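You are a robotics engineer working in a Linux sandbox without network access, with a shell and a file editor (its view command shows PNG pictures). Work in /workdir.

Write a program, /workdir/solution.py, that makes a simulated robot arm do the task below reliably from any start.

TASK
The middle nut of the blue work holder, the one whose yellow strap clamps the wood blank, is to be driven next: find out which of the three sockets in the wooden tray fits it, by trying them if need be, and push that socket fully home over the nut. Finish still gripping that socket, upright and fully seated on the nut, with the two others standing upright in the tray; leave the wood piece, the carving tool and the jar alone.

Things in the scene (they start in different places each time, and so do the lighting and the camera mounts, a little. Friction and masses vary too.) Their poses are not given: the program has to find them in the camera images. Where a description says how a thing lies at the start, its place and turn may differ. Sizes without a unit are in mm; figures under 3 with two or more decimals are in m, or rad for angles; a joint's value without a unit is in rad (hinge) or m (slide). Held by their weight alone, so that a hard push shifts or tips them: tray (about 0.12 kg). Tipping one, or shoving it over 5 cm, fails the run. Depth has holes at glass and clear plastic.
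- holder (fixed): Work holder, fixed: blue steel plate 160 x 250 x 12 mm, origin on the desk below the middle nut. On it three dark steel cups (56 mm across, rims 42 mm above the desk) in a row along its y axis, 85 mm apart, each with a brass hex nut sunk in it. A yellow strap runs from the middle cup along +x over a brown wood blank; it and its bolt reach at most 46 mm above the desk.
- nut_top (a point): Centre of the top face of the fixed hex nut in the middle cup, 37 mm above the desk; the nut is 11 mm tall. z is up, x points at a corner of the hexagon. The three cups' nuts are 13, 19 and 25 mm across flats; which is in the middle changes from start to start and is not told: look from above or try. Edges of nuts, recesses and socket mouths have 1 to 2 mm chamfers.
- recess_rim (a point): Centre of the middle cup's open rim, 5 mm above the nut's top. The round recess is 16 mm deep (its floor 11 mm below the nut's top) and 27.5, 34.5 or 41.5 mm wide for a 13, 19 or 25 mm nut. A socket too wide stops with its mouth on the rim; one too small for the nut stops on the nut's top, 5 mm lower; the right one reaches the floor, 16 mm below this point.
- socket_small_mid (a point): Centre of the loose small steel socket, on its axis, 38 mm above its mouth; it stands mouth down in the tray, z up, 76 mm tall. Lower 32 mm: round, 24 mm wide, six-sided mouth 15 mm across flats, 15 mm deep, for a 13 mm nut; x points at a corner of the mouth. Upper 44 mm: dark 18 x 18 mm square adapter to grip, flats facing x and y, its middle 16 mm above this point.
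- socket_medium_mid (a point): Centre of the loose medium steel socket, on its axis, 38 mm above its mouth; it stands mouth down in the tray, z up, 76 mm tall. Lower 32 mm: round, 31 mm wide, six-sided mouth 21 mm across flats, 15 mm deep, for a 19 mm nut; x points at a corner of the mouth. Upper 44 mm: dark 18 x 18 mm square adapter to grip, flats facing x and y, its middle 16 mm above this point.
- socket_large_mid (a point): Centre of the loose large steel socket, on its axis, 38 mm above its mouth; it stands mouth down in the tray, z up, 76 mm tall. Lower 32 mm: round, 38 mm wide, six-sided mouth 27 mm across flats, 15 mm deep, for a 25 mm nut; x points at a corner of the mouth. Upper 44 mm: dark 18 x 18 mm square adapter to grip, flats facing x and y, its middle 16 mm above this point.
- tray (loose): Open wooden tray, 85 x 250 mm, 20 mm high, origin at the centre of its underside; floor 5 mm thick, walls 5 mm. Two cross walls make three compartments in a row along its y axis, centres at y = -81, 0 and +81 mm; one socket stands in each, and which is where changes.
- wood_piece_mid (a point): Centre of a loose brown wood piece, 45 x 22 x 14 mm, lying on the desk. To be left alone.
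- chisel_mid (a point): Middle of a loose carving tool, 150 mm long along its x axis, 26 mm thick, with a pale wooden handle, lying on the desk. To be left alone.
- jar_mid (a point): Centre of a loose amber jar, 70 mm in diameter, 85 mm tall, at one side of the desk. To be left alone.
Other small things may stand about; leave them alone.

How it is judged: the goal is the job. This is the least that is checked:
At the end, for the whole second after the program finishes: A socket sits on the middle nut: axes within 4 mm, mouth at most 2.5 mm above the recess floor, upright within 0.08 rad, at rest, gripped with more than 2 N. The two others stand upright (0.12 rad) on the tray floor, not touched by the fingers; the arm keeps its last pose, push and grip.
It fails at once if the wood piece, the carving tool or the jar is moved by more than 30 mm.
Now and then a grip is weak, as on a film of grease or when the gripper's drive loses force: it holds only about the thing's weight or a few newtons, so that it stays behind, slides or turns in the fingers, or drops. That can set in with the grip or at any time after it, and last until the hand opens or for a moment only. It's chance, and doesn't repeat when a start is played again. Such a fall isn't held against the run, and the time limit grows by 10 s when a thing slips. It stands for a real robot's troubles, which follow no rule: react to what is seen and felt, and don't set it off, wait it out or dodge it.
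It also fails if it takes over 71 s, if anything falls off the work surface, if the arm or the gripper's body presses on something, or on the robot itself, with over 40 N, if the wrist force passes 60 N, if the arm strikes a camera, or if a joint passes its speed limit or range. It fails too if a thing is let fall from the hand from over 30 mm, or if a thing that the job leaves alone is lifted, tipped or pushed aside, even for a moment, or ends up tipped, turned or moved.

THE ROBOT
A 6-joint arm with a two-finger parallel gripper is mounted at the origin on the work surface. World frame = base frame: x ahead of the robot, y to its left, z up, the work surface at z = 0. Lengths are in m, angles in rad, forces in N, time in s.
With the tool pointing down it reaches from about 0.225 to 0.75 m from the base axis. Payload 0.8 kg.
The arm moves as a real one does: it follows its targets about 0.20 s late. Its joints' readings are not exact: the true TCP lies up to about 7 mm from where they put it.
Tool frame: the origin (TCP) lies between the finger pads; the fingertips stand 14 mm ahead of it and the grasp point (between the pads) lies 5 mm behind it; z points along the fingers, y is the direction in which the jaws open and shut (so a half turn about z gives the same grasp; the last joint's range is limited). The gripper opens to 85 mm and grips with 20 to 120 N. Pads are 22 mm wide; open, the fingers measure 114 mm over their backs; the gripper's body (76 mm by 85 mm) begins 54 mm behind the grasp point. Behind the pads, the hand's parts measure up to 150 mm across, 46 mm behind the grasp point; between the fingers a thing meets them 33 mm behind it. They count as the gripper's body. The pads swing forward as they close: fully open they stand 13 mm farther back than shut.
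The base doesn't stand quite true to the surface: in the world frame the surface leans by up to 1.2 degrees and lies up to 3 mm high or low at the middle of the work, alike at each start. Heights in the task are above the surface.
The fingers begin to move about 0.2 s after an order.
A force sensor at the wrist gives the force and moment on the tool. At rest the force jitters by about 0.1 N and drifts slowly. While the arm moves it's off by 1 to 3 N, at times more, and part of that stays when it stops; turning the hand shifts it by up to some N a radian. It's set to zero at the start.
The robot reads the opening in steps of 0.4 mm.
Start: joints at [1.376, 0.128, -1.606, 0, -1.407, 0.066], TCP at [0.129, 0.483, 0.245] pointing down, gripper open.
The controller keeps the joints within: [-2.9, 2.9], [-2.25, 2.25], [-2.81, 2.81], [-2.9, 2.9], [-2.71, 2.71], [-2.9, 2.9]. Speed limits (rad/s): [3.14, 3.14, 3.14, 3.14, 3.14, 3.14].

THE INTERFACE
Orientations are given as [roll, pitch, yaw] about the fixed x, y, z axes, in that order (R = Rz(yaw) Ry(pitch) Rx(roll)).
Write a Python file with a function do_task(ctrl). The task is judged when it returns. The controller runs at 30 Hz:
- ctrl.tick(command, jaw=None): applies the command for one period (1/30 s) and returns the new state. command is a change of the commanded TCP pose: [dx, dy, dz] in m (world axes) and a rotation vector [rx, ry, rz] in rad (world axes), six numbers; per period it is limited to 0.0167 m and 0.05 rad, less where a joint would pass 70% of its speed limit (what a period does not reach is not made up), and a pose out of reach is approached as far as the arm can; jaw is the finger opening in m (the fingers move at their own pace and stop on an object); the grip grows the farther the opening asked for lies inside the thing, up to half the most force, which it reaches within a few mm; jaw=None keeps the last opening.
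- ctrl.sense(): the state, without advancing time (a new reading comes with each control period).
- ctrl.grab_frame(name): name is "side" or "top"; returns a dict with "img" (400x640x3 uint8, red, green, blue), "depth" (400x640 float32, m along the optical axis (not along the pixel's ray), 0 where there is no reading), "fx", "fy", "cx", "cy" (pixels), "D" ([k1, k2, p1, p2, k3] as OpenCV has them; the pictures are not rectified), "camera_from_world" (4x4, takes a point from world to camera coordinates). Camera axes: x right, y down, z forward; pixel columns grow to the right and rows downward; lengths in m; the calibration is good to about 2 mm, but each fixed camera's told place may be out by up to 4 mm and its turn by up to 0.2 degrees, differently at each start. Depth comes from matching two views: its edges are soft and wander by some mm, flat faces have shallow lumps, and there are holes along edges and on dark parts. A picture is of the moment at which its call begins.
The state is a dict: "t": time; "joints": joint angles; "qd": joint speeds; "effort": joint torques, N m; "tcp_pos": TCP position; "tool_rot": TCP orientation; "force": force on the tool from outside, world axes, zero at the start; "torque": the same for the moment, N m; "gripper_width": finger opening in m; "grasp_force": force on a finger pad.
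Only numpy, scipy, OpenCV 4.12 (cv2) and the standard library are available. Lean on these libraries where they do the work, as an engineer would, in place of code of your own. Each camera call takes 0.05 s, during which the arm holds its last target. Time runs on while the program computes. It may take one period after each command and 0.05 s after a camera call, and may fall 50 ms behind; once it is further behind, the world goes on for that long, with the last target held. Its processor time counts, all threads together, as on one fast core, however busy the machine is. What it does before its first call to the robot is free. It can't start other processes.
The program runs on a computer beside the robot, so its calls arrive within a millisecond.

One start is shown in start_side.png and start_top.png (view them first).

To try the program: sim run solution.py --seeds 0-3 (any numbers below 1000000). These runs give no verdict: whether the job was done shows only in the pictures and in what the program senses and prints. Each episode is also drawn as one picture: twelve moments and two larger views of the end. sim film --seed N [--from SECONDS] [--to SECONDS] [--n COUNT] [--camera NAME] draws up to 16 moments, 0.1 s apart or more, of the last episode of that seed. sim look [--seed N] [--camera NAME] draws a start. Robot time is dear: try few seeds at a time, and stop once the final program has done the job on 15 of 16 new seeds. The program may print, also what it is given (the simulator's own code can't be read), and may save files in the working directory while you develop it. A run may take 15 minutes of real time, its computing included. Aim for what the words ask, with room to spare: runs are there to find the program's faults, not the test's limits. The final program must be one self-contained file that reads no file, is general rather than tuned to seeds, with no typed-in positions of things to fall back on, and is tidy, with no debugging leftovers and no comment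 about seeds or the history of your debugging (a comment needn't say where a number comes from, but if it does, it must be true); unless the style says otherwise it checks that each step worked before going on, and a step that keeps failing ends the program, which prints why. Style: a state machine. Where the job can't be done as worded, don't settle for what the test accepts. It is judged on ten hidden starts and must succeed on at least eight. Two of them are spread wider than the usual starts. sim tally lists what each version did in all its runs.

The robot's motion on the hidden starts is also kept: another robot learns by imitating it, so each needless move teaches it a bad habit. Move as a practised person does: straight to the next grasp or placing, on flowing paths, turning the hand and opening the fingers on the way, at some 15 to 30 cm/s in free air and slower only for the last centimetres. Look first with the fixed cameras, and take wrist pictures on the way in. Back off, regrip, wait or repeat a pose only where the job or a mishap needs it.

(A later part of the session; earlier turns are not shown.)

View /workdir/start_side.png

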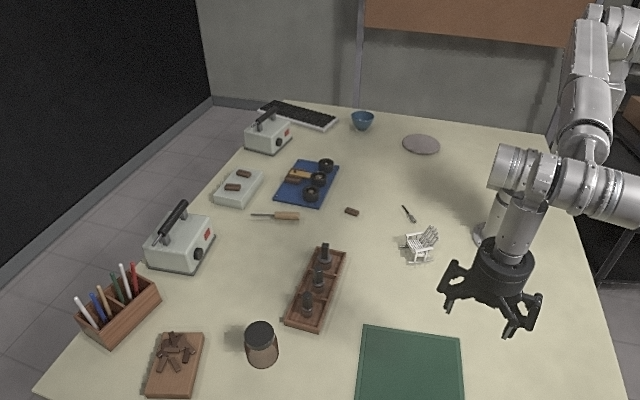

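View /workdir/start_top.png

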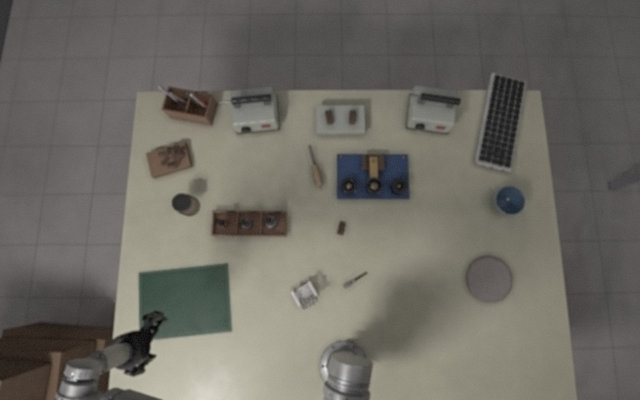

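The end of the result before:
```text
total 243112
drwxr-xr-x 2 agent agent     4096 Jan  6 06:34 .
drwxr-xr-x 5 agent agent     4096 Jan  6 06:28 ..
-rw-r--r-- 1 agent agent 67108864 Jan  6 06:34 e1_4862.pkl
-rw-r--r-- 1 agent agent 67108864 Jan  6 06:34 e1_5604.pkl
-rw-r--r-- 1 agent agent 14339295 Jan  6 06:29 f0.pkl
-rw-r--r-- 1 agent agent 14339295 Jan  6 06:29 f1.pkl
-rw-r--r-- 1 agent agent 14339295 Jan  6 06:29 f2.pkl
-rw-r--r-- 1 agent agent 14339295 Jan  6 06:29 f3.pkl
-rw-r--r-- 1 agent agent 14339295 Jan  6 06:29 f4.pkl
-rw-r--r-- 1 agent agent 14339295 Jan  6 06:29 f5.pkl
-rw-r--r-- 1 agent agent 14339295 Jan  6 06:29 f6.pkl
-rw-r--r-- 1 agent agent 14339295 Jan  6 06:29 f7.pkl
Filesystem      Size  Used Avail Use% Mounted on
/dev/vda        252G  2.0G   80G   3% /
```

```bash
cd /workdir; cat > dev/rec.py <<'E'
import pickle,numpy as np,cv2
np.set_printoptions(precision=3,suppress=True,linewidth=200)
for nm,sd in(('e1_5604',1),('e1_4862',2)):
    u=pickle._Unpickler(open(f'data/{nm}.pkl','rb'))
    try:u.load()
    except Exception as e: pass
    ms=u.metastack
    fr,sc,log=ms[0][:3] if len(ms[0])>=3 else ms[1][:3]
    pics=[x for l in ms+[u.stack] for x in l if isinstance(x,tuple) and len(x)==3 and isinstance(x[0],str)]
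    print([p[0] for p in pics])
    pickle.dump((fr,sc,log,pics),open(f'data/r{sd}.pkl','wb'))
    r=[]
    for tag,s,f in pics:
      c=[]
      for n in('side','top'):
        g=f[n][0];T=g['camera_from_world'];q=T[:3,:3]@s['tcp_pos']+T[:3,3];a=q[:2]/q[2];a*=1+g['D'][0]*a@a
        uu,vv=a[0]*g['fx']+g['cx'],a[1]*g['fy']+g['cy'];U,V=int(uu),int(vv)
        im=np.mean([x['img'] for x in f[n]],0)[V-40:V+30,U-30:U+30];im=np.clip(255*(im/200)**0.7,0,255).astype('u1')
        im=cv2.resize(im[...,::-1],None,fx=5,fy=5,interpolation=cv2.INTER_CUBIC);cv2.circle(im,(int((uu-U+30.5)*5),int((vv-V+40.5)*5)),2,(0,0,255),-1);c.append(im)
      r.append(np.vstack(c))
    cv2.imwrite(f'pics/r{sd}.png',np.hstack(r))
    if sd==1:
      for i,l in enumerate(log):
        if l['tag']=='close' and i%2==0 or l['tag'] in('down','lat') and i%4==0 or i%15==0: print(f"{l['t']:.2f}",l['tag'],l['cmd']*1000,(l['tcp_pos']-l['cmd'])*1000,l['force'],l['torque'],round(l['gripper_width']*1000,1),round(l['grasp_force'],1))
E
python3 dev/rec.py
```

View /workdir/pics/r1.png

View /workdir/pics/r2.png

```text
['above', 'open', 'closed', 'above', 'open', 'closed', 'above']
0.59 mv [129.014 482.555 244.81 ] [-0.171  0.228  0.06 ] [-0.128 -0.051  0.025] [ 0.01   0.009 -0.017] 85.4 0.0
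1.09 mv [167.648 431.649 231.417] [-20.597  27.628   7.607] [-1.285  1.037  0.356] [0.03  0.023 0.002] 45.0 0.0
1.59 mv [251.88  320.663 202.219] [-34.402  47.115  12.985] [-1.299  2.376 -1.08 ] [ 0.011  0.023 -0.012] 45.0 0.0
2.09 mv [349.897 191.513 168.242] [-36.552  50.552  14.065] [ 0.958  0.452 -0.516] [0.009 0.004 0.011] 45.0 0.0
2.59 mv [429.886  86.116 140.513] [-27.951  36.718  10.165] [0.425 1.413 0.031] [ 0.008  0.003 -0.009] 45.0 0.0
3.09 hold [460.215  46.153 130.   ] [-6.211  6.648  2.284] [ 0.008  0.061 -1.006] [-0.028 -0.013  0.007] 45.0 0.0
3.79 mv [460.215  46.153 126.501] [0.075 0.458 3.872] [ 0.194  0.631 -0.069] [0.005 0.015 0.016] 45.0 0.0
4.29 mv [460.215  46.153  79.941] [ 0.274  0.33  20.203] [0.427 0.401 0.447] [0.023 0.008 0.009] 45.0 0.0
4.79 hold [460.215  46.153  58.   ] [-0.073  0.293  2.697] [-0.102  0.235  0.204] [ 0.027  0.003 -0.005] 45.0 0.0
5.33 close [460.215  46.153  58.   ] [0.162 0.328 0.528] [0.086 0.118 0.558] [ 0.014  0.007 -0.   ] 45.0 0.0
5.39 close [460.215  46.153  58.   ] [0.143 0.326 0.492] [0.118 0.288 0.259] [ 0.017  0.019 -0.004] 45.0 0.0
5.46 close [460.215  46.153  58.   ] [0.132 0.326 0.469] [0.243 0.215 0.272] [ 0.016  0.014 -0.014] 45.0 0.0
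5.49 close [460.215  46.153  58.   ] [0.126 0.325 0.459] [0.402 0.212 0.14 ] [ 0.001 -0.001 -0.015] 41.5 0.0
5.53 close [460.215  46.153  58.   ] [0.125 0.323 0.454] [0.362 0.095 0.309] [0.016 0.007 0.001] 36.9 0.0
5.59 close [460.215  46.153  58.   ] [0.135 0.322 0.444] [0.387 0.404 0.608] [-0.004 -0.146  0.009] 26.8 0.7
5.66 close [460.215  46.153  58.   ] [0.305 0.354 0.557] [0.499 0.446 6.039] [0.036 0.122 0.013] 19.0 58.4
5.72 close [460.215  46.153  58.   ] [0.274 0.336 0.537] [-0.293  0.14   6.367] [-0.016  0.112 -0.01 ] 19.0 58.5
5.79 close [460.215  46.153  58.   ] [0.271 0.337 0.531] [-0.314  0.066  6.22 ] [ 0.     0.101 -0.001] 19.0 58.5
5.86 close [460.215  46.153  58.   ] [0.273 0.338 0.532] [-0.148  0.153  6.194] [-0.003  0.118 -0.014] 19.0 58.5
5.92 close [460.215  46.153  58.   ] [0.275 0.339 0.534] [-0.287  0.145  6.247] [0.001 0.131 0.004] 19.0 58.5
5.99 close [460.215  46.153  58.   ] [0.273 0.34  0.535] [-0.519  0.188  6.315] [0.002 0.112 0.013] 19.0 58.5
6.06 close [460.215  46.153  58.   ] [0.274 0.339 0.533] [-0.286  0.039  6.2  ] [ 0.001  0.115 -0.012] 19.0 58.5
6.12 close [460.215  46.153  58.   ] [0.275 0.339 0.535] [-0.124  0.168  6.33 ] [-0.008  0.112 -0.007] 19.0 58.5
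6.19 close [460.215  46.153  58.   ] [0.274 0.337 0.534] [-0.149  0.1    6.261] [0.006 0.105 0.004] 19.0 58.5
6.26 close [460.215  46.153  58.   ] [0.275 0.338 0.534] [-0.36   0.252  6.197] [0.004 0.119 0.011] 19.0 58.5
6.33 close [460.215  46.153  58.   ] [0.275 0.335 0.532] [-0.086  0.151  6.396] [0.009 0.119 0.008] 19.0 58.5
6.39 close [460.215  46.153  58.   ] [0.274 0.345 0.537] [-0.291  0.142  6.486] [0.003 0.109 0.013] 19.0 58.5
6.46 close [460.215  46.153  58.   ] [0.275 0.341 0.534] [-0.542  0.208  6.493] [0.015 0.119 0.   ] 19.0 58.5
6.49 close [460.215  46.153  58.   ] [0.272 0.339 0.532] [-0.399  0.161  6.246] [ 0.009  0.109 -0.019] 19.0 58.5
6.53 close [460.215  46.153  58.   ] [0.274 0.336 0.536] [-0.12  -0.05   6.343] [ 0.012  0.119 -0.015] 19.0 58.5
6.59 close [460.215  46.153  58.   ] [0.273 0.336 0.533] [-0.187  0.157  6.33 ] [0.012 0.113 0.   ] 19.0 58.5
6.66 close [460.215  46.153  58.   ] [0.274 0.338 0.534] [-0.394  0.138  6.312] [0.002 0.11  0.005] 19.0 58.5
6.72 close [460.215  46.153  58.   ] [0.273 0.337 0.535] [-0.202  0.017  6.639] [ 0.019  0.101 -0.001] 19.0 58.5
7.19 open [460.215  46.153  58.   ] [0.15  0.331 0.411] [-0.54   0.316  0.11 ] [0.003 0.025 0.036] 22.5 0.0
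7.69 open [460.215  46.153  58.   ] [0.124 0.325 0.382] [-0.042  0.169  0.16 ] [0.012 0.    0.002] 45.0 0.0
8.19 mv [460.215  46.153  98.49 ] [ -0.479   0.23  -23.486] [ 0.044  1.234 -0.912] [ 0.01  -0.006 -0.029] 45.0 0.0
8.69 mv [460.656  52.013 130.   ] [ 0.089 -5.429 -2.886] [-0.031 -0.107 -0.075] [0.001 0.008 0.005] 45.0 0.0
9.19 mv [467.18 138.7  130.  ] [ -2.518 -38.783   0.518] [ 0.668 -0.181  1.   ] [0.003 0.022 0.013] 45.0 0.0
9.69 mv [472.96  215.499 130.   ] [ -1.359 -20.198   0.454] [1.183 0.653 0.541] [ 0.033  0.004 -0.001] 45.0 0.0
10.39 mv [473.075 217.022 129.765] [0.167 0.012 0.697] [ 0.186  0.004 -0.118] [ 0.009 -0.017 -0.01 ] 45.0 0.0
10.89 mv [473.075 217.022  90.405] [ 0.308  0.408 19.743] [ 0.077  0.485 -0.074] [ 0.022  0.004 -0.015] 45.0 0.0
11.39 hold [473.075 217.022  58.   ] [-0.02   0.221  6.436] [ 0.677 -0.01  -0.714] [-0.008 -0.004 -0.014] 45.0 0.0
11.99 close [473.075 217.022  58.   ] [0.18  0.323 0.56 ] [ 0.502 -0.295  0.165] [-0.004  0.007 -0.01 ] 45.0 0.0
12.06 close [473.075 217.022  58.   ] [0.162 0.31  0.516] [0.208 0.113 0.212] [ 0.015  0.002 -0.005] 45.0 0.0
12.09 close [473.075 217.022  58.   ] [0.152 0.307 0.492] [ 0.399 -0.068  0.003] [ 0.014 -0.    -0.014] 45.0 0.0
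12.12 close [473.075 217.022  58.   ] [0.149 0.309 0.489] [ 0.46  -0.137 -0.093] [ 0.009  0.003 -0.013] 45.0 0.0
12.19 close [473.075 217.022  58.   ] [0.143 0.301 0.465] [0.2   0.059 0.001] [ 0.002 -0.004 -0.01 ] 41.5 0.0
12.26 close [473.075 217.022  58.   ] [0.138 0.301 0.458] [0.204 0.18  0.096] [ 0.    -0.003  0.001] 31.8 0.0
12.32 close [473.075 217.022  58.   ] [0.298 0.362 0.666] [-0.568 -0.884  7.959] [-0.132  0.331 -0.025] 22.5 60.4
12.39 close [473.075 217.022  58.   ] [0.309 0.379 0.668] [-0.801 -0.791  7.704] [-0.137  0.298 -0.012] 22.5 58.3
12.46 close [473.075 217.022  58.   ] [0.316 0.375 0.672] [-1.186 -0.77   7.817] [-0.138  0.286 -0.026] 22.5 58.3
12.53 close [473.075 217.022  58.   ] [0.313 0.377 0.674] [-1.031 -0.779  7.807] [-0.134  0.292 -0.026] 22.5 58.3
12.59 close [473.075 217.022  58.   ] [0.314 0.378 0.672] [-0.978 -0.338  7.874] [-0.143  0.295 -0.013] 22.5 58.3
12.66 close [473.075 217.022  58.   ] [0.317 0.38  0.674] [-1.256 -0.697  7.81 ] [-0.123  0.282 -0.018] 22.5 58.3
12.72 close [473.075 217.022  58.   ] [0.316 0.383 0.676] [-1.039 -0.627  7.724] [-0.117  0.292  0.009] 22.5 58.3
12.79 close [473.075 217.022  58.   ] [0.314 0.379 0.674] [-1.052 -0.48   7.872] [-0.141  0.274 -0.02 ] 22.5 58.3
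12.86 close [473.075 217.022  58.   ] [0.312 0.375 0.673] [-1.234 -0.651  7.959] [-0.119  0.278 -0.006] 22.5 58.3
12.93 close [473.075 217.022  58.   ] [0.313 0.378 0.672] [-1.054 -0.821  7.897] [-0.134  0.295 -0.012] 22.5 58.3
12.99 close [473.075 217.022  58.   ] [0.314 0.381 0.675] [-0.95  -0.552  7.938] [-0.137  0.287 -0.016] 22.5 58.3
13.06 close [473.075 217.022  58.   ] [0.319 0.384 0.677] [-1.231 -0.777  7.901] [-0.128  0.295 -0.025] 22.5 58.3
13.09 close [473.075 217.022  58.   ] [0.317 0.377 0.674] [-0.894 -0.537  7.718] [-0.143  0.3   -0.013] 22.5 58.3
13.12 close [473.075 217.022  58.   ] [0.315 0.383 0.675] [-0.896 -0.506  7.996] [-0.112  0.293 -0.006] 22.5 58.3
13.19 close [473.075 217.022  58.   ] [0.314 0.378 0.671] [-1.053 -0.652  7.628] [-0.128  0.287 -0.014] 22.5 58.3
13.26 close [473.075 217.022  58.   ] [0.312 0.379 0.672] [-1.134 -0.586  7.858] [-0.135  0.272 -0.008] 22.5 58.3
13.32 close [473.075 217.022  58.   ] [0.314 0.378 0.673] [-0.926 -0.638  7.759] [-0.128  0.278 -0.029] 22.5 58.3
13.39 close [473.075 217.022  58.   ] [0.312 0.381 0.672] [-1.033 -0.587  7.795] [-0.131  0.294 -0.025] 22.5 58.3
13.46 close [473.075 217.022  58.   ] [0.314 0.38  0.677] [-0.859 -0.565  7.835] [-0.133  0.288 -0.019] 22.5 58.3
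13.79 open [473.075 217.022  58.   ] [0.315 0.379 0.675] [-0.932 -0.493  7.688] [-0.128  0.282 -0.026] 22.5 58.3
14.29 open [473.075 217.022  58.   ] [0.089 0.275 0.376] [0.291 0.353 0.133] [0.006 0.    0.001] 45.0 0.0
14.79 mv [473.075 217.022  85.083] [ -1.074  -0.343 -20.334] [ 0.792 -0.393 -0.387] [ 0.004 -0.004 -0.014] 45.0 0.0
15.29 mv [473.063 216.821 130.   ] [ 0.512  0.716 -8.326] [-0.446  0.574 -0.094] [ 0.003 -0.019  0.006] 45.0 0.0
15.79 mv [470.977 180.059 130.   ] [ 0.862 18.985  0.339] [ 0.21   0.77  -0.604] [0.005 0.004 0.01 ] 45.0 0.0
16.29 mv [468.308 133.038 130.   ] [ 1.073 15.158  0.476] [0.443 0.665 0.3  ] [0.002 0.004 0.   ] 45.0 0.0
16.79 hold [468.044 128.383 130.   ] [0.14  0.771 0.402] [-0.106  0.349  0.224] [-0.001  0.021 -0.002] 45.0 0.0
17.49 mv [468.044 128.383 101.157] [ 0.377  0.422 17.903] [ 0.626 -0.151  0.141] [0.016 0.001 0.002] 45.0 0.0
17.99 mv [468.044 128.383  58.917] [ 0.009  0.26  12.132] [ 0.122  0.239 -0.126] [ 0.001  0.007 -0.018] 45.0 0.0
18.69 close [468.044 128.383  58.   ] [0.158 0.349 0.545] [ 0.422 -0.07   0.103] [ 0.002 -0.003 -0.004] 45.0 0.0
18.73 close [468.044 128.383  58.   ] [0.15  0.343 0.525] [ 0.072 -0.059  0.186] [ 0.008  0.01  -0.015] 45.0 0.0
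18.79 close [468.044 128.383  58.   ] [0.136 0.34  0.491] [ 0.068 -0.092  0.167] [-0.001 -0.002 -0.009] 45.0 0.0
18.86 close [468.044 128.383  58.   ] [0.125 0.338 0.466] [ 0.137 -0.189  0.283] [0.016 0.001 0.005] 45.0 0.0
18.93 close [468.044 128.383  58.   ] [0.122 0.331 0.453] [ 0.303 -0.005  0.134] [-0.005 -0.006 -0.004] 36.9 0.0
18.99 close [468.044 128.383  58.   ] [0.111 0.334 0.442] [0.316 0.041 0.053] [ 0.008  0.004 -0.014] 26.8 0.0
19.06 close [468.044 128.383  58.   ] [0.3   0.387 0.643] [-0.636 -0.425  8.208] [-0.081  0.19  -0.013] 20.2 58.2
19.12 close [468.044 128.383  58.   ] [0.313 0.392 0.659] [-1.115 -0.688  7.166] [-0.091  0.282 -0.049] 20.2 58.3
19.19 close [468.044 128.383  58.   ] [0.312 0.389 0.659] [-0.674 -0.467  7.311] [-0.086  0.27  -0.011] 20.2 58.3
19.26 close [468.044 128.383  58.   ] [0.318 0.394 0.662] [-0.878 -0.788  7.233] [-0.071  0.248 -0.001] 20.2 58.3
19.32 close [468.044 128.383  58.   ] [0.311 0.393 0.66 ] [-0.849 -0.599  7.25 ] [-0.077  0.269 -0.015] 20.2 58.3
19.39 close [468.044 128.383  58.   ] [0.313 0.39  0.659] [-0.747 -0.554  7.224] [-0.097  0.255 -0.023] 20.2 58.3
19.46 close [468.044 128.383  58.   ] [0.314 0.392 0.658] [-0.634 -0.538  7.328] [-0.082  0.283 -0.018] 20.2 58.3
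19.52 close [468.044 128.383  58.   ] [0.314 0.39  0.659] [-0.796 -0.805  7.174] [-0.079  0.259 -0.016] 20.2 58.3
19.59 close [468.044 128.383  58.   ] [0.315 0.391 0.661] [-0.779 -0.741  7.295] [-0.067  0.273 -0.032] 20.2 58.3
19.66 close [468.044 128.383  58.   ] [0.315 0.391 0.66 ] [-0.904 -0.718  7.435] [-0.067  0.262 -0.014] 20.2 58.3
19.69 close [468.044 128.383  58.   ] [0.316 0.391 0.661] [-0.77  -0.736  7.52 ] [-0.074  0.247 -0.031] 20.2 58.3
19.73 close [468.044 128.383  58.   ] [0.312 0.392 0.659] [-0.914 -0.443  7.233] [-0.092  0.262 -0.037] 20.2 58.3
19.79 close [468.044 128.383  58.   ] [0.313 0.388 0.659] [-0.799 -0.509  7.101] [-0.064  0.257 -0.019] 20.2 58.3
19.86 close [468.044 128.383  58.   ] [0.315 0.389 0.66 ] [-0.698 -0.544  7.42 ] [-0.074  0.255 -0.025] 20.2 58.3
19.93 close [468.044 128.383  58.   ] [0.313 0.389 0.657] [-0.785 -0.549  6.989] [-0.075  0.262 -0.026] 20.2 58.3
19.99 close [468.044 128.383  58.   ] [0.314 0.387 0.66 ] [-0.784 -0.64   7.299] [-0.071  0.264 -0.006] 20.2 58.3
20.06 close [468.044 128.383  58.   ] [0.313 0.394 0.657] [-0.957 -0.389  7.457] [-0.061  0.264 -0.007] 20.2 58.3
20.12 close [468.044 128.383  58.   ] [0.315 0.388 0.662] [-0.942 -0.564  7.395] [-0.085  0.252 -0.026] 20.2 58.3
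20.39 mv [468.044 128.383  58.365] [0.312 0.392 0.293] [-0.652 -0.61   7.591] [-0.075  0.259 -0.022] 20.2 58.3
20.89 mv [468.044 128.383 119.592] [ -0.172   0.28  -30.03 ] [-0.741 -1.857 -3.263] [ 0.025  0.008 -0.   ] 20.2 58.7
21.39 hold [468.044 128.383 170.   ] [ 0.442  0.518 -9.044] [-0.319 -0.076 -2.291] [ 0.008  0.015 -0.006] 20.2 58.7
22.09 mv [468.179 127.984 170.   ] [-0.115  0.774  0.28 ] [ 0.148  0.323 -2.815] [ 0.035  0.016 -0.005] 20.2 58.7
22.59 mv [494.791  49.191 170.   ] [-13.391  41.448   0.933] [ 1.268  1.765 -1.776] [0.065 0.015 0.032] 20.2 58.7
23.09 mv [539.204 -82.312 170.   ] [-15.938  50.024   1.04 ] [-0.21   1.655 -4.75 ] [ 0.019 -0.007 -0.012] 20.2 58.7
23.59 mv [ 560.477 -145.298  169.704] [-3.762 11.076  0.904] [-0.034 -0.631 -2.053] [-0.055 -0.032 -0.004] 20.2 58.7
24.09 mv [ 560.477 -145.298  131.438] [ 0.269  0.735 17.119] [-0.178  0.565 -2.7  ] [ 0.006  0.027 -0.   ] 20.2 58.7
24.59 hold [ 560.477 -145.298  125.   ] [0.223 0.283 1.061] [ 0.192  0.137 -3.084] [0.023 0.006 0.008] 20.2 58.7
25.19 down [ 560.477 -145.298  124.2  ] [0.125 0.335 1.187] [ 0.535  0.092 -2.734] [ 0.021 -0.004 -0.011] 20.2 58.7
25.29 down [ 560.477 -145.298  123.6  ] [0.139 0.33  1.457] [ 0.468  0.377 -2.532] [-0.005  0.009 -0.012] 20.2 58.7
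25.32 down [ 560.477 -145.298  123.4  ] [0.13  0.329 1.494] [ 0.613  0.263 -2.577] [ 0.023  0.008 -0.003] 20.2 58.7
25.46 down [ 560.477 -145.298  122.6  ] [0.098 0.334 1.528] [ 0.158  0.163 -2.792] [ 0.023 -0.007  0.003] 20.2 58.7
25.59 down [ 560.477 -145.298  121.8  ] [0.095 0.333 1.54 ] [ 0.115  0.417 -2.763] [ 0.025  0.009 -0.014] 20.2 58.7
25.73 down [ 560.477 -145.298  121.   ] [0.101 0.337 1.555] [ 0.511  0.216 -2.801] [ 0.019 -0.002  0.003] 20.2 58.7
25.79 down [ 560.477 -145.298  120.6  ] [0.098 0.337 1.554] [ 0.303  0.272 -3.068] [ 0.021  0.024 -0.008] 20.2 58.7
25.86 down [ 560.477 -145.298  120.2  ] [0.101 0.336 1.564] [ 0.319  0.463 -2.803] [ 0.033  0.002 -0.007] 20.2 58.7
25.99 down [ 560.477 -145.298  119.4  ] [0.102 0.332 1.566] [ 0.242  0.208 -2.578] [ 0.023 -0.018 -0.003] 20.2 58.7
26.12 down [ 560.477 -145.298  118.6  ] [0.101 0.337 1.568] [ 0.416  0.374 -2.97 ] [ 0.012  0.019 -0.008] 20.2 58.7
26.26 down [ 560.477 -145.298  117.8  ] [0.104 0.334 1.565] [ 0.543  0.282 -2.997] [ 0.008  0.002 -0.001] 20.2 58.7
26.29 down [ 560.477 -145.298  117.6  ] [0.103 0.334 1.567] [ 0.391  0.236 -2.922] [ 0.008  0.002 -0.019] 20.2 58.7
26.39 down [ 560.477 -145.298  117.   ] [0.104 0.335 1.568] [ 0.157  0.126 -2.976] [ 0.026  0.008 -0.004] 20.2 58.7
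26.52 down [ 560.477 -145.298  116.2  ] [0.105 0.331 1.572] [ 0.088  0.101 -2.991] [ 0.025 -0.004  0.01 ] 20.2 58.7
26.66 down [ 560.477 -145.298  115.4  ] [0.099 0.333 1.567] [ 0.415  0.046 -2.734] [ 0.015  0.019 -0.004] 20.2 58.7
26.79 down [ 560.477 -145.298  114.6  ] [0.104 0.333 1.571] [ 0.148  0.156 -2.572] [ 0.017 -0.013 -0.008] 20.2 58.7
26.93 down [ 560.477 -145.298  113.8  ] [0.104 0.336 1.567] [ 0.217  0.193 -2.144] [ 0.018  0.01  -0.002] 20.2 58.7
27.06 down [ 560.477 -145.298  113.   ] [0.102 0.332 1.569] [ 0.175  0.55  -2.668] [0.019 0.01  0.006] 20.2 58.7
27.19 down [ 560.477 -145.298  112.2  ] [0.101 0.337 1.569] [ 0.245  0.204 -2.729] [ 0.013  0.012 -0.002] 20.2 58.7
27.29 down [ 560.477 -145.298  111.6  ] [0.1   0.333 1.569] [ 0.302  0.208 -2.979] [ 0.007  0.012 -0.019] 20.2 58.7
27.32 down [ 560.477 -145.298  111.4  ] [0.099 0.333 1.569] [ 0.288  0.093 -2.97 ] [0.014 0.005 0.004] 20.2 58.7
27.46 down [ 560.477 -145.298  110.6  ] [0.101 0.333 1.57 ] [-0.068  0.098 -3.032] [0.01  0.025 0.004] 20.2 58.7
27.59 down [ 560.477 -145.298  109.8  ] [0.096 0.333 1.563] [ 0.252  0.133 -2.913] [ 0.026 -0.013 -0.013] 20.2 58.7
27.73 down [ 560.477 -145.298  109.   ] [0.099 0.333 1.564] [ 0.207  0.344 -2.903] [ 0.019  0.004 -0.013] 20.2 58.7
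27.79 down [ 560.477 -145.298  108.6  ] [0.098 0.331 1.567] [ 0.097  0.173 -2.404] [0.028 0.008 0.004] 20.2 58.7
27.86 down [ 560.477 -145.298  108.2  ] [0.104 0.33  1.571] [ 0.228  0.281 -2.643] [0.013 0.01  0.008] 20.2 58.7
27.99 down [ 560.477 -145.298  107.4  ] [0.1   0.33  1.568] [ 0.343  0.455 -2.709] [ 0.026 -0.007  0.002] 20.2 58.7
28.12 down [ 560.477 -145.298  106.6  ] [0.099 0.332 1.568] [ 0.453  0.243 -2.644] [ 0.019  0.008 -0.013] 20.2 58.7
28.26 down [ 560.477 -145.298  105.8  ] [0.098 0.332 1.571] [ 0.095  0.12  -2.711] [ 0.025  0.018 -0.002] 20.2 58.7
28.29 down [ 560.477 -145.298  105.6  ] [0.102 0.33  1.573] [ 0.613 -0.13  -2.631] [ 0.028 -0.014  0.004] 20.2 58.7
28.39 down [ 560.477 -145.298  105.   ] [0.104 0.33  1.572] [ 0.564 -0.177 -2.668] [ 0.025  0.008 -0.013] 20.2 58.7
28.52 down [ 560.477 -145.298  104.2  ] [0.104 0.335 1.57 ] [ 0.441  0.036 -2.505] [0.01  0.003 0.004] 20.2 58.7
28.66 down [ 560.477 -145.298  103.4  ] [0.101 0.332 1.571] [ 0.391  0.04  -2.935] [ 0.019  0.014 -0.015] 20.2 58.7
28.79 down [ 560.477 -145.298  102.6  ] [0.099 0.332 1.566] [ 0.471  0.222 -2.621] [0.037 0.01  0.012] 20.2 58.7
28.93 down [ 560.477 -145.298  101.8  ] [0.103 0.333 1.569] [ 0.147  0.22  -2.714] [ 0.017  0.023 -0.017] 20.2 58.7
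29.06 down [ 560.477 -145.298  101.   ] [0.101 0.332 1.575] [ 0.413  0.323 -3.095] [ 0.029  0.006 -0.011] 20.2 58.7
29.19 down [ 560.477 -145.298  100.2  ] [0.1   0.331 1.571] [ 0.274  0.506 -2.993] [0.023 0.003 0.009] 20.2 58.7
29.29 down [ 560.477 -145.298   99.6  ] [0.101 0.33  1.574] [ 0.076  0.122 -2.832] [ 0.017  0.003 -0.002] 20.2 58.7
29.32 down [ 560.477 -145.298   99.4  ] [0.098 0.33  1.571] [-0.049 -0.016 -3.071] [0.035 0.031 0.004] 20.2 58.7
29.46 down [ 560.477 -145.298   98.6  ] [0.099 0.33  1.57 ] [ 0.377  0.279 -2.6  ] [ 0.022 -0.009 -0.018] 20.2 58.7
29.59 down [ 560.477 -145.298   97.8  ] [0.1   0.327 1.57 ] [ 0.675  0.18  -2.687] [ 0.021 -0.     0.015] 20.2 58.7
29.73 down [ 560.477 -145.298   97.   ] [0.102 0.325 1.575] [ 0.314  0.366 -2.642] [ 0.019  0.01  -0.001] 20.2 58.7
29.79 down [ 560.477 -145.298   96.6  ] [0.098 0.329 1.569] [ 0.103  0.285 -2.795] [ 0.013  0.007 -0.003] 20.2 58.7
29.86 down [ 560.477 -145.298   96.2  ] [0.099 0.327 1.57 ] [ 0.455  0.304 -2.442] [-0.002 -0.009 -0.006] 20.2 58.7
29.99 down [ 560.477 -145.298   95.4  ] [0.1   0.334 1.569] [ 0.319  0.321 -2.809] [ 0.031  0.007 -0.014] 20.2 58.7
30.12 down [ 560.477 -145.298   94.6  ] [0.096 0.329 1.568] [ 0.185  0.287 -2.576] [0.006 0.003 0.008] 20.2 58.7
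30.26 down [ 560.477 -145.298   93.8  ] [0.1   0.328 1.57 ] [-0.07   0.235 -2.769] [0.022 0.017 0.007] 20.2 58.7
30.29 down [ 560.477 -145.298   93.6  ] [0.098 0.33  1.571] [ 0.22   0.094 -2.44 ] [ 0.018  0.017 -0.004] 20.2 58.7
30.39 down [ 560.477 -145.298   93.   ] [0.095 0.325 1.567] [ 0.08   0.582 -2.785] [ 0.004  0.009 -0.014] 20.2 58.7
30.52 down [ 560.477 -145.298   92.2  ] [0.142 0.207 1.925] [-0.321  0.644  0.473] [ 0.104  0.186 -0.005] 20.2 59.1
30.66 down [ 560.477 -145.298   91.4  ] [0.472 0.119 2.662] [-1.192  0.69   4.892] [ 0.138  0.402 -0.007] 20.2 59.5
30.79 down [ 560.477 -145.298   90.6  ] [0.763 0.016 3.411] [-2.183  0.992  9.469] [ 0.238  0.576 -0.015] 20.2 59.9
31.29 hold [ 560.477 -145.298   90.6  ] [ 1.199 -0.13   3.371] [-2.726  1.289 12.701] [ 0.307  0.729 -0.007] 20.2 60.2
31.79 hold [ 560.477 -145.298   90.6  ] [ 1.203 -0.133  3.368] [-2.69   1.379 12.775] [0.309 0.735 0.007] 20.2 60.2
32.06 lat [ 560.677 -145.298   90.6  ] [ 0.997 -0.132  3.364] [-2.679  1.28  12.591] [ 0.304  0.745 -0.007] 20.2 60.2
32.19 lat [ 561.077 -145.298   90.6  ] [ 0.61  -0.141  3.351] [-2.927  1.455 14.627] [ 0.325  0.78  -0.001] 20.2 60.3
32.33 lat [ 561.477 -145.298   90.6  ] [ 0.491 -0.221  3.347] [-3.154  1.284 14.184] [ 0.294  0.752 -0.012] 20.2 60.3
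32.46 lat [ 561.877 -145.298   90.6  ] [ 0.551 -0.351  3.336] [-3.224  1.519 14.096] [0.278 0.693 0.   ] 20.2 60.3
32.49 lat [ 561.977 -145.298   90.6  ] [ 0.569 -0.382  3.335] [-3.222  1.495 14.017] [0.263 0.711 0.005] 20.2 60.3
32.59 lat [ 562.277 -145.298   90.6  ] [ 0.622 -0.473  3.331] [-3.277  1.06  13.634] [ 0.246  0.7   -0.007] 20.2 60.3
32.73 lat [ 562.277 -145.298   90.6  ] [ 1.098 -0.591  3.325] [-3.22   0.962 14.154] [0.224 0.703 0.009] 20.2 60.2
32.86 lat [ 561.877 -145.298   90.6  ] [ 1.699 -0.637  3.322] [-3.317  0.736 14.11 ] [0.204 0.701 0.005] 20.2 60.2
32.99 lat [ 561.477 -145.298   90.6  ] [ 2.1   -0.635  3.324] [-3.306  1.207 14.076] [ 0.213  0.678 -0.008] 20.2 60.2
33.12 lat [ 561.077 -145.298   90.6  ] [ 2.488 -0.636  3.313] [-3.162  1.04  14.645] [0.203 0.633 0.003] 20.2 60.3
33.26 lat [ 560.677 -145.298   90.6  ] [ 2.789 -0.605  3.322] [-1.54   0.786 13.589] [0.162 0.362 0.001] 20.2 60.2
33.39 lat [ 560.277 -145.298   90.6  ] [ 3.097 -0.573  3.329] [-0.69   0.793 12.689] [ 0.173  0.161 -0.016] 20.2 60.1
33.49 lat [ 559.977 -145.298   90.6  ] [ 3.322 -0.557  3.337] [-0.204  0.891 12.277] [0.133 0.032 0.001] 20.2 60.0
33.52 lat [ 559.877 -145.298   90.6  ] [ 3.399 -0.546  3.337] [-0.054  1.162 12.104] [ 0.124 -0.011  0.006] 20.2 60.0
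33.66 lat [ 559.477 -145.298   90.6  ] [ 3.689 -0.52   3.342] [ 1.065  0.993 11.495] [ 0.118 -0.201 -0.008] 20.2 59.9
33.79 lat [ 559.077 -145.298   90.6  ] [ 3.985 -0.496  3.356] [ 2.038  0.782 10.77 ] [ 0.114 -0.377  0.022] 20.2 59.8
33.92 lat [ 558.677 -145.298   90.6  ] [ 4.271 -0.464  3.36 ] [ 2.628  0.854 10.049] [ 0.048 -0.559  0.011] 20.2 59.7
33.99 lat [ 558.477 -145.298   90.6  ] [ 4.312 -0.447  3.366] [ 2.818  0.    10.402] [-0.    -0.55   0.032] 20.2 59.8
34.06 lat [ 558.677 -145.298   90.6  ] [ 3.952 -0.419  3.377] [ 2.796  0.103 10.213] [-0.046 -0.557  0.01 ] 20.2 59.8
34.19 lat [ 559.077 -145.298   90.6  ] [ 3.434 -0.43   3.376] [3.058 0.322 9.931] [-0.025 -0.577  0.007] 20.2 59.8
34.33 lat [ 559.477 -145.298   90.6  ] [ 3.033 -0.428  3.376] [ 2.944  0.339 10.002] [-0.02  -0.582  0.004] 20.2 59.8
34.46 lat [ 559.877 -145.298   90.6  ] [ 2.639 -0.432  3.381] [2.552 0.191 9.456] [-0.023 -0.537  0.015] 20.2 59.7
34.49 lat [ 559.977 -145.298   90.6  ] [ 2.561 -0.442  3.375] [ 1.865  0.392 10.021] [ 0.03  -0.388  0.012] 20.2 59.7
34.59 lat [ 560.277 -145.298   90.6  ] [ 2.339 -0.456  3.367] [ 1.436  0.4   10.625] [ 0.02  -0.228  0.012] 20.2 59.8
34.73 lat [ 560.477 -145.098   90.6  ] [ 2.245 -0.687  3.353] [ 0.505  0.36  11.202] [ 0.075 -0.034  0.01 ] 20.2 59.9
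34.86 lat [ 560.477 -144.698   90.6  ] [ 2.313 -1.101  3.348] [ 0.245  0.422 11.501] [0.064 0.054 0.021] 20.2 59.9
34.99 lat [ 560.477 -144.298   90.6  ] [ 2.322 -1.5    3.348] [ 0.224  0.291 11.482] [ 0.084 -0.004  0.015] 20.2 60.1
35.12 lat [ 560.477 -143.898   90.6  ] [ 2.327 -1.893  3.349] [ 0.299  0.346 11.447] [0.058 0.02  0.007] 20.2 60.2
35.26 lat [ 560.477 -143.498   90.6  ] [ 2.339 -2.234  3.353] [-0.184 -0.318 11.048] [-0.078  0.076  0.002] 20.2 60.2
35.39 lat [ 560.477 -143.498   90.6  ] [ 2.356 -2.174  3.359] [-0.496 -0.835 10.749] [-0.19   0.15   0.019] 20.2 60.2
35.49 lat [ 560.477 -143.798   90.6  ] [ 2.356 -1.859  3.358] [-0.715 -1.133 10.667] [-0.195  0.155  0.024] 20.2 60.2
35.52 lat [ 560.477 -143.898   90.6  ] [ 2.359 -1.763  3.357] [-0.534 -0.962 10.696] [-0.204  0.171  0.041] 20.2 60.2
35.66 lat [ 560.477 -144.298   90.6  ] [ 2.357 -1.358  3.357] [-0.933 -0.917 10.591] [-0.209  0.148  0.024] 20.2 60.2
35.79 lat [ 560.477 -144.698   90.6  ] [ 2.359 -0.961  3.358] [-0.762 -1.174 10.772] [-0.219  0.155  0.014] 20.2 60.2
35.92 lat [ 560.477 -145.098   90.6  ] [ 2.348 -0.568  3.357] [-0.61  -0.712 10.767] [-0.185  0.104  0.023] 20.2 60.0
35.99 lat [ 560.477 -145.298   90.6  ] [ 2.345 -0.426  3.348] [-0.394 -0.487 11.81 ] [-0.068  0.102  0.013] 20.2 60.1
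36.06 lat [ 560.477 -145.498   90.6  ] [ 2.34  -0.267  3.347] [-0.203  0.207 11.585] [0.034 0.086 0.   ] 20.2 60.0
36.19 lat [ 560.477 -145.898   90.6  ] [2.351 0.047 3.345] [-0.281  1.128 11.829] [ 0.229  0.069 -0.022] 20.2 59.9
36.33 lat [ 560.477 -146.298   90.6  ] [2.37  0.383 3.342] [-0.22   1.575 12.037] [0.343 0.086 0.001] 20.2 59.9
36.46 lat [ 560.477 -146.698   90.6  ] [2.386 0.719 3.337] [-0.271  2.369 12.39 ] [ 0.461  0.124 -0.011] 20.2 59.9
36.49 lat [ 560.477 -146.798   90.6  ] [2.388 0.801 3.335] [-0.242  2.642 12.216] [ 0.505  0.11  -0.006] 20.2 59.9
36.59 lat [ 560.477 -147.098   90.6  ] [2.407 1.059 3.337] [-0.396  3.032 12.055] [0.602 0.15  0.007] 20.2 59.9
36.73 lat [ 560.477 -147.098   90.6  ] [2.436 0.765 3.335] [ 0.062  2.998 12.217] [0.541 0.108 0.013] 20.2 59.9
36.86 lat [ 560.477 -146.698   90.6  ] [2.45  0.163 3.337] [ 0.069  2.588 11.981] [ 0.522  0.102 -0.006] 20.2 59.9
36.99 lat [ 560.477 -146.298   90.6  ] [ 2.451 -0.241  3.339] [-0.007  2.652 12.048] [0.531 0.087 0.005] 20.2 59.9
37.12 lat [ 560.477 -145.898   90.6  ] [ 2.453 -0.637  3.342] [-0.106  2.662 12.012] [ 0.535  0.063 -0.003] 20.2 60.0
37.26 lat [ 560.477 -145.498   90.6  ] [ 2.446 -1.046  3.331] [-0.132  2.583 11.944] [0.475 0.071 0.005] 20.2 60.1
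37.49 hold [ 560.477 -145.298   90.6  ] [ 2.467 -1.144  3.331] [-0.332  1.277 11.824] [0.24  0.16  0.018] 20.2 60.2
['above', 'open', 'closed', 'above', 'open', 'closed', 'above']
```

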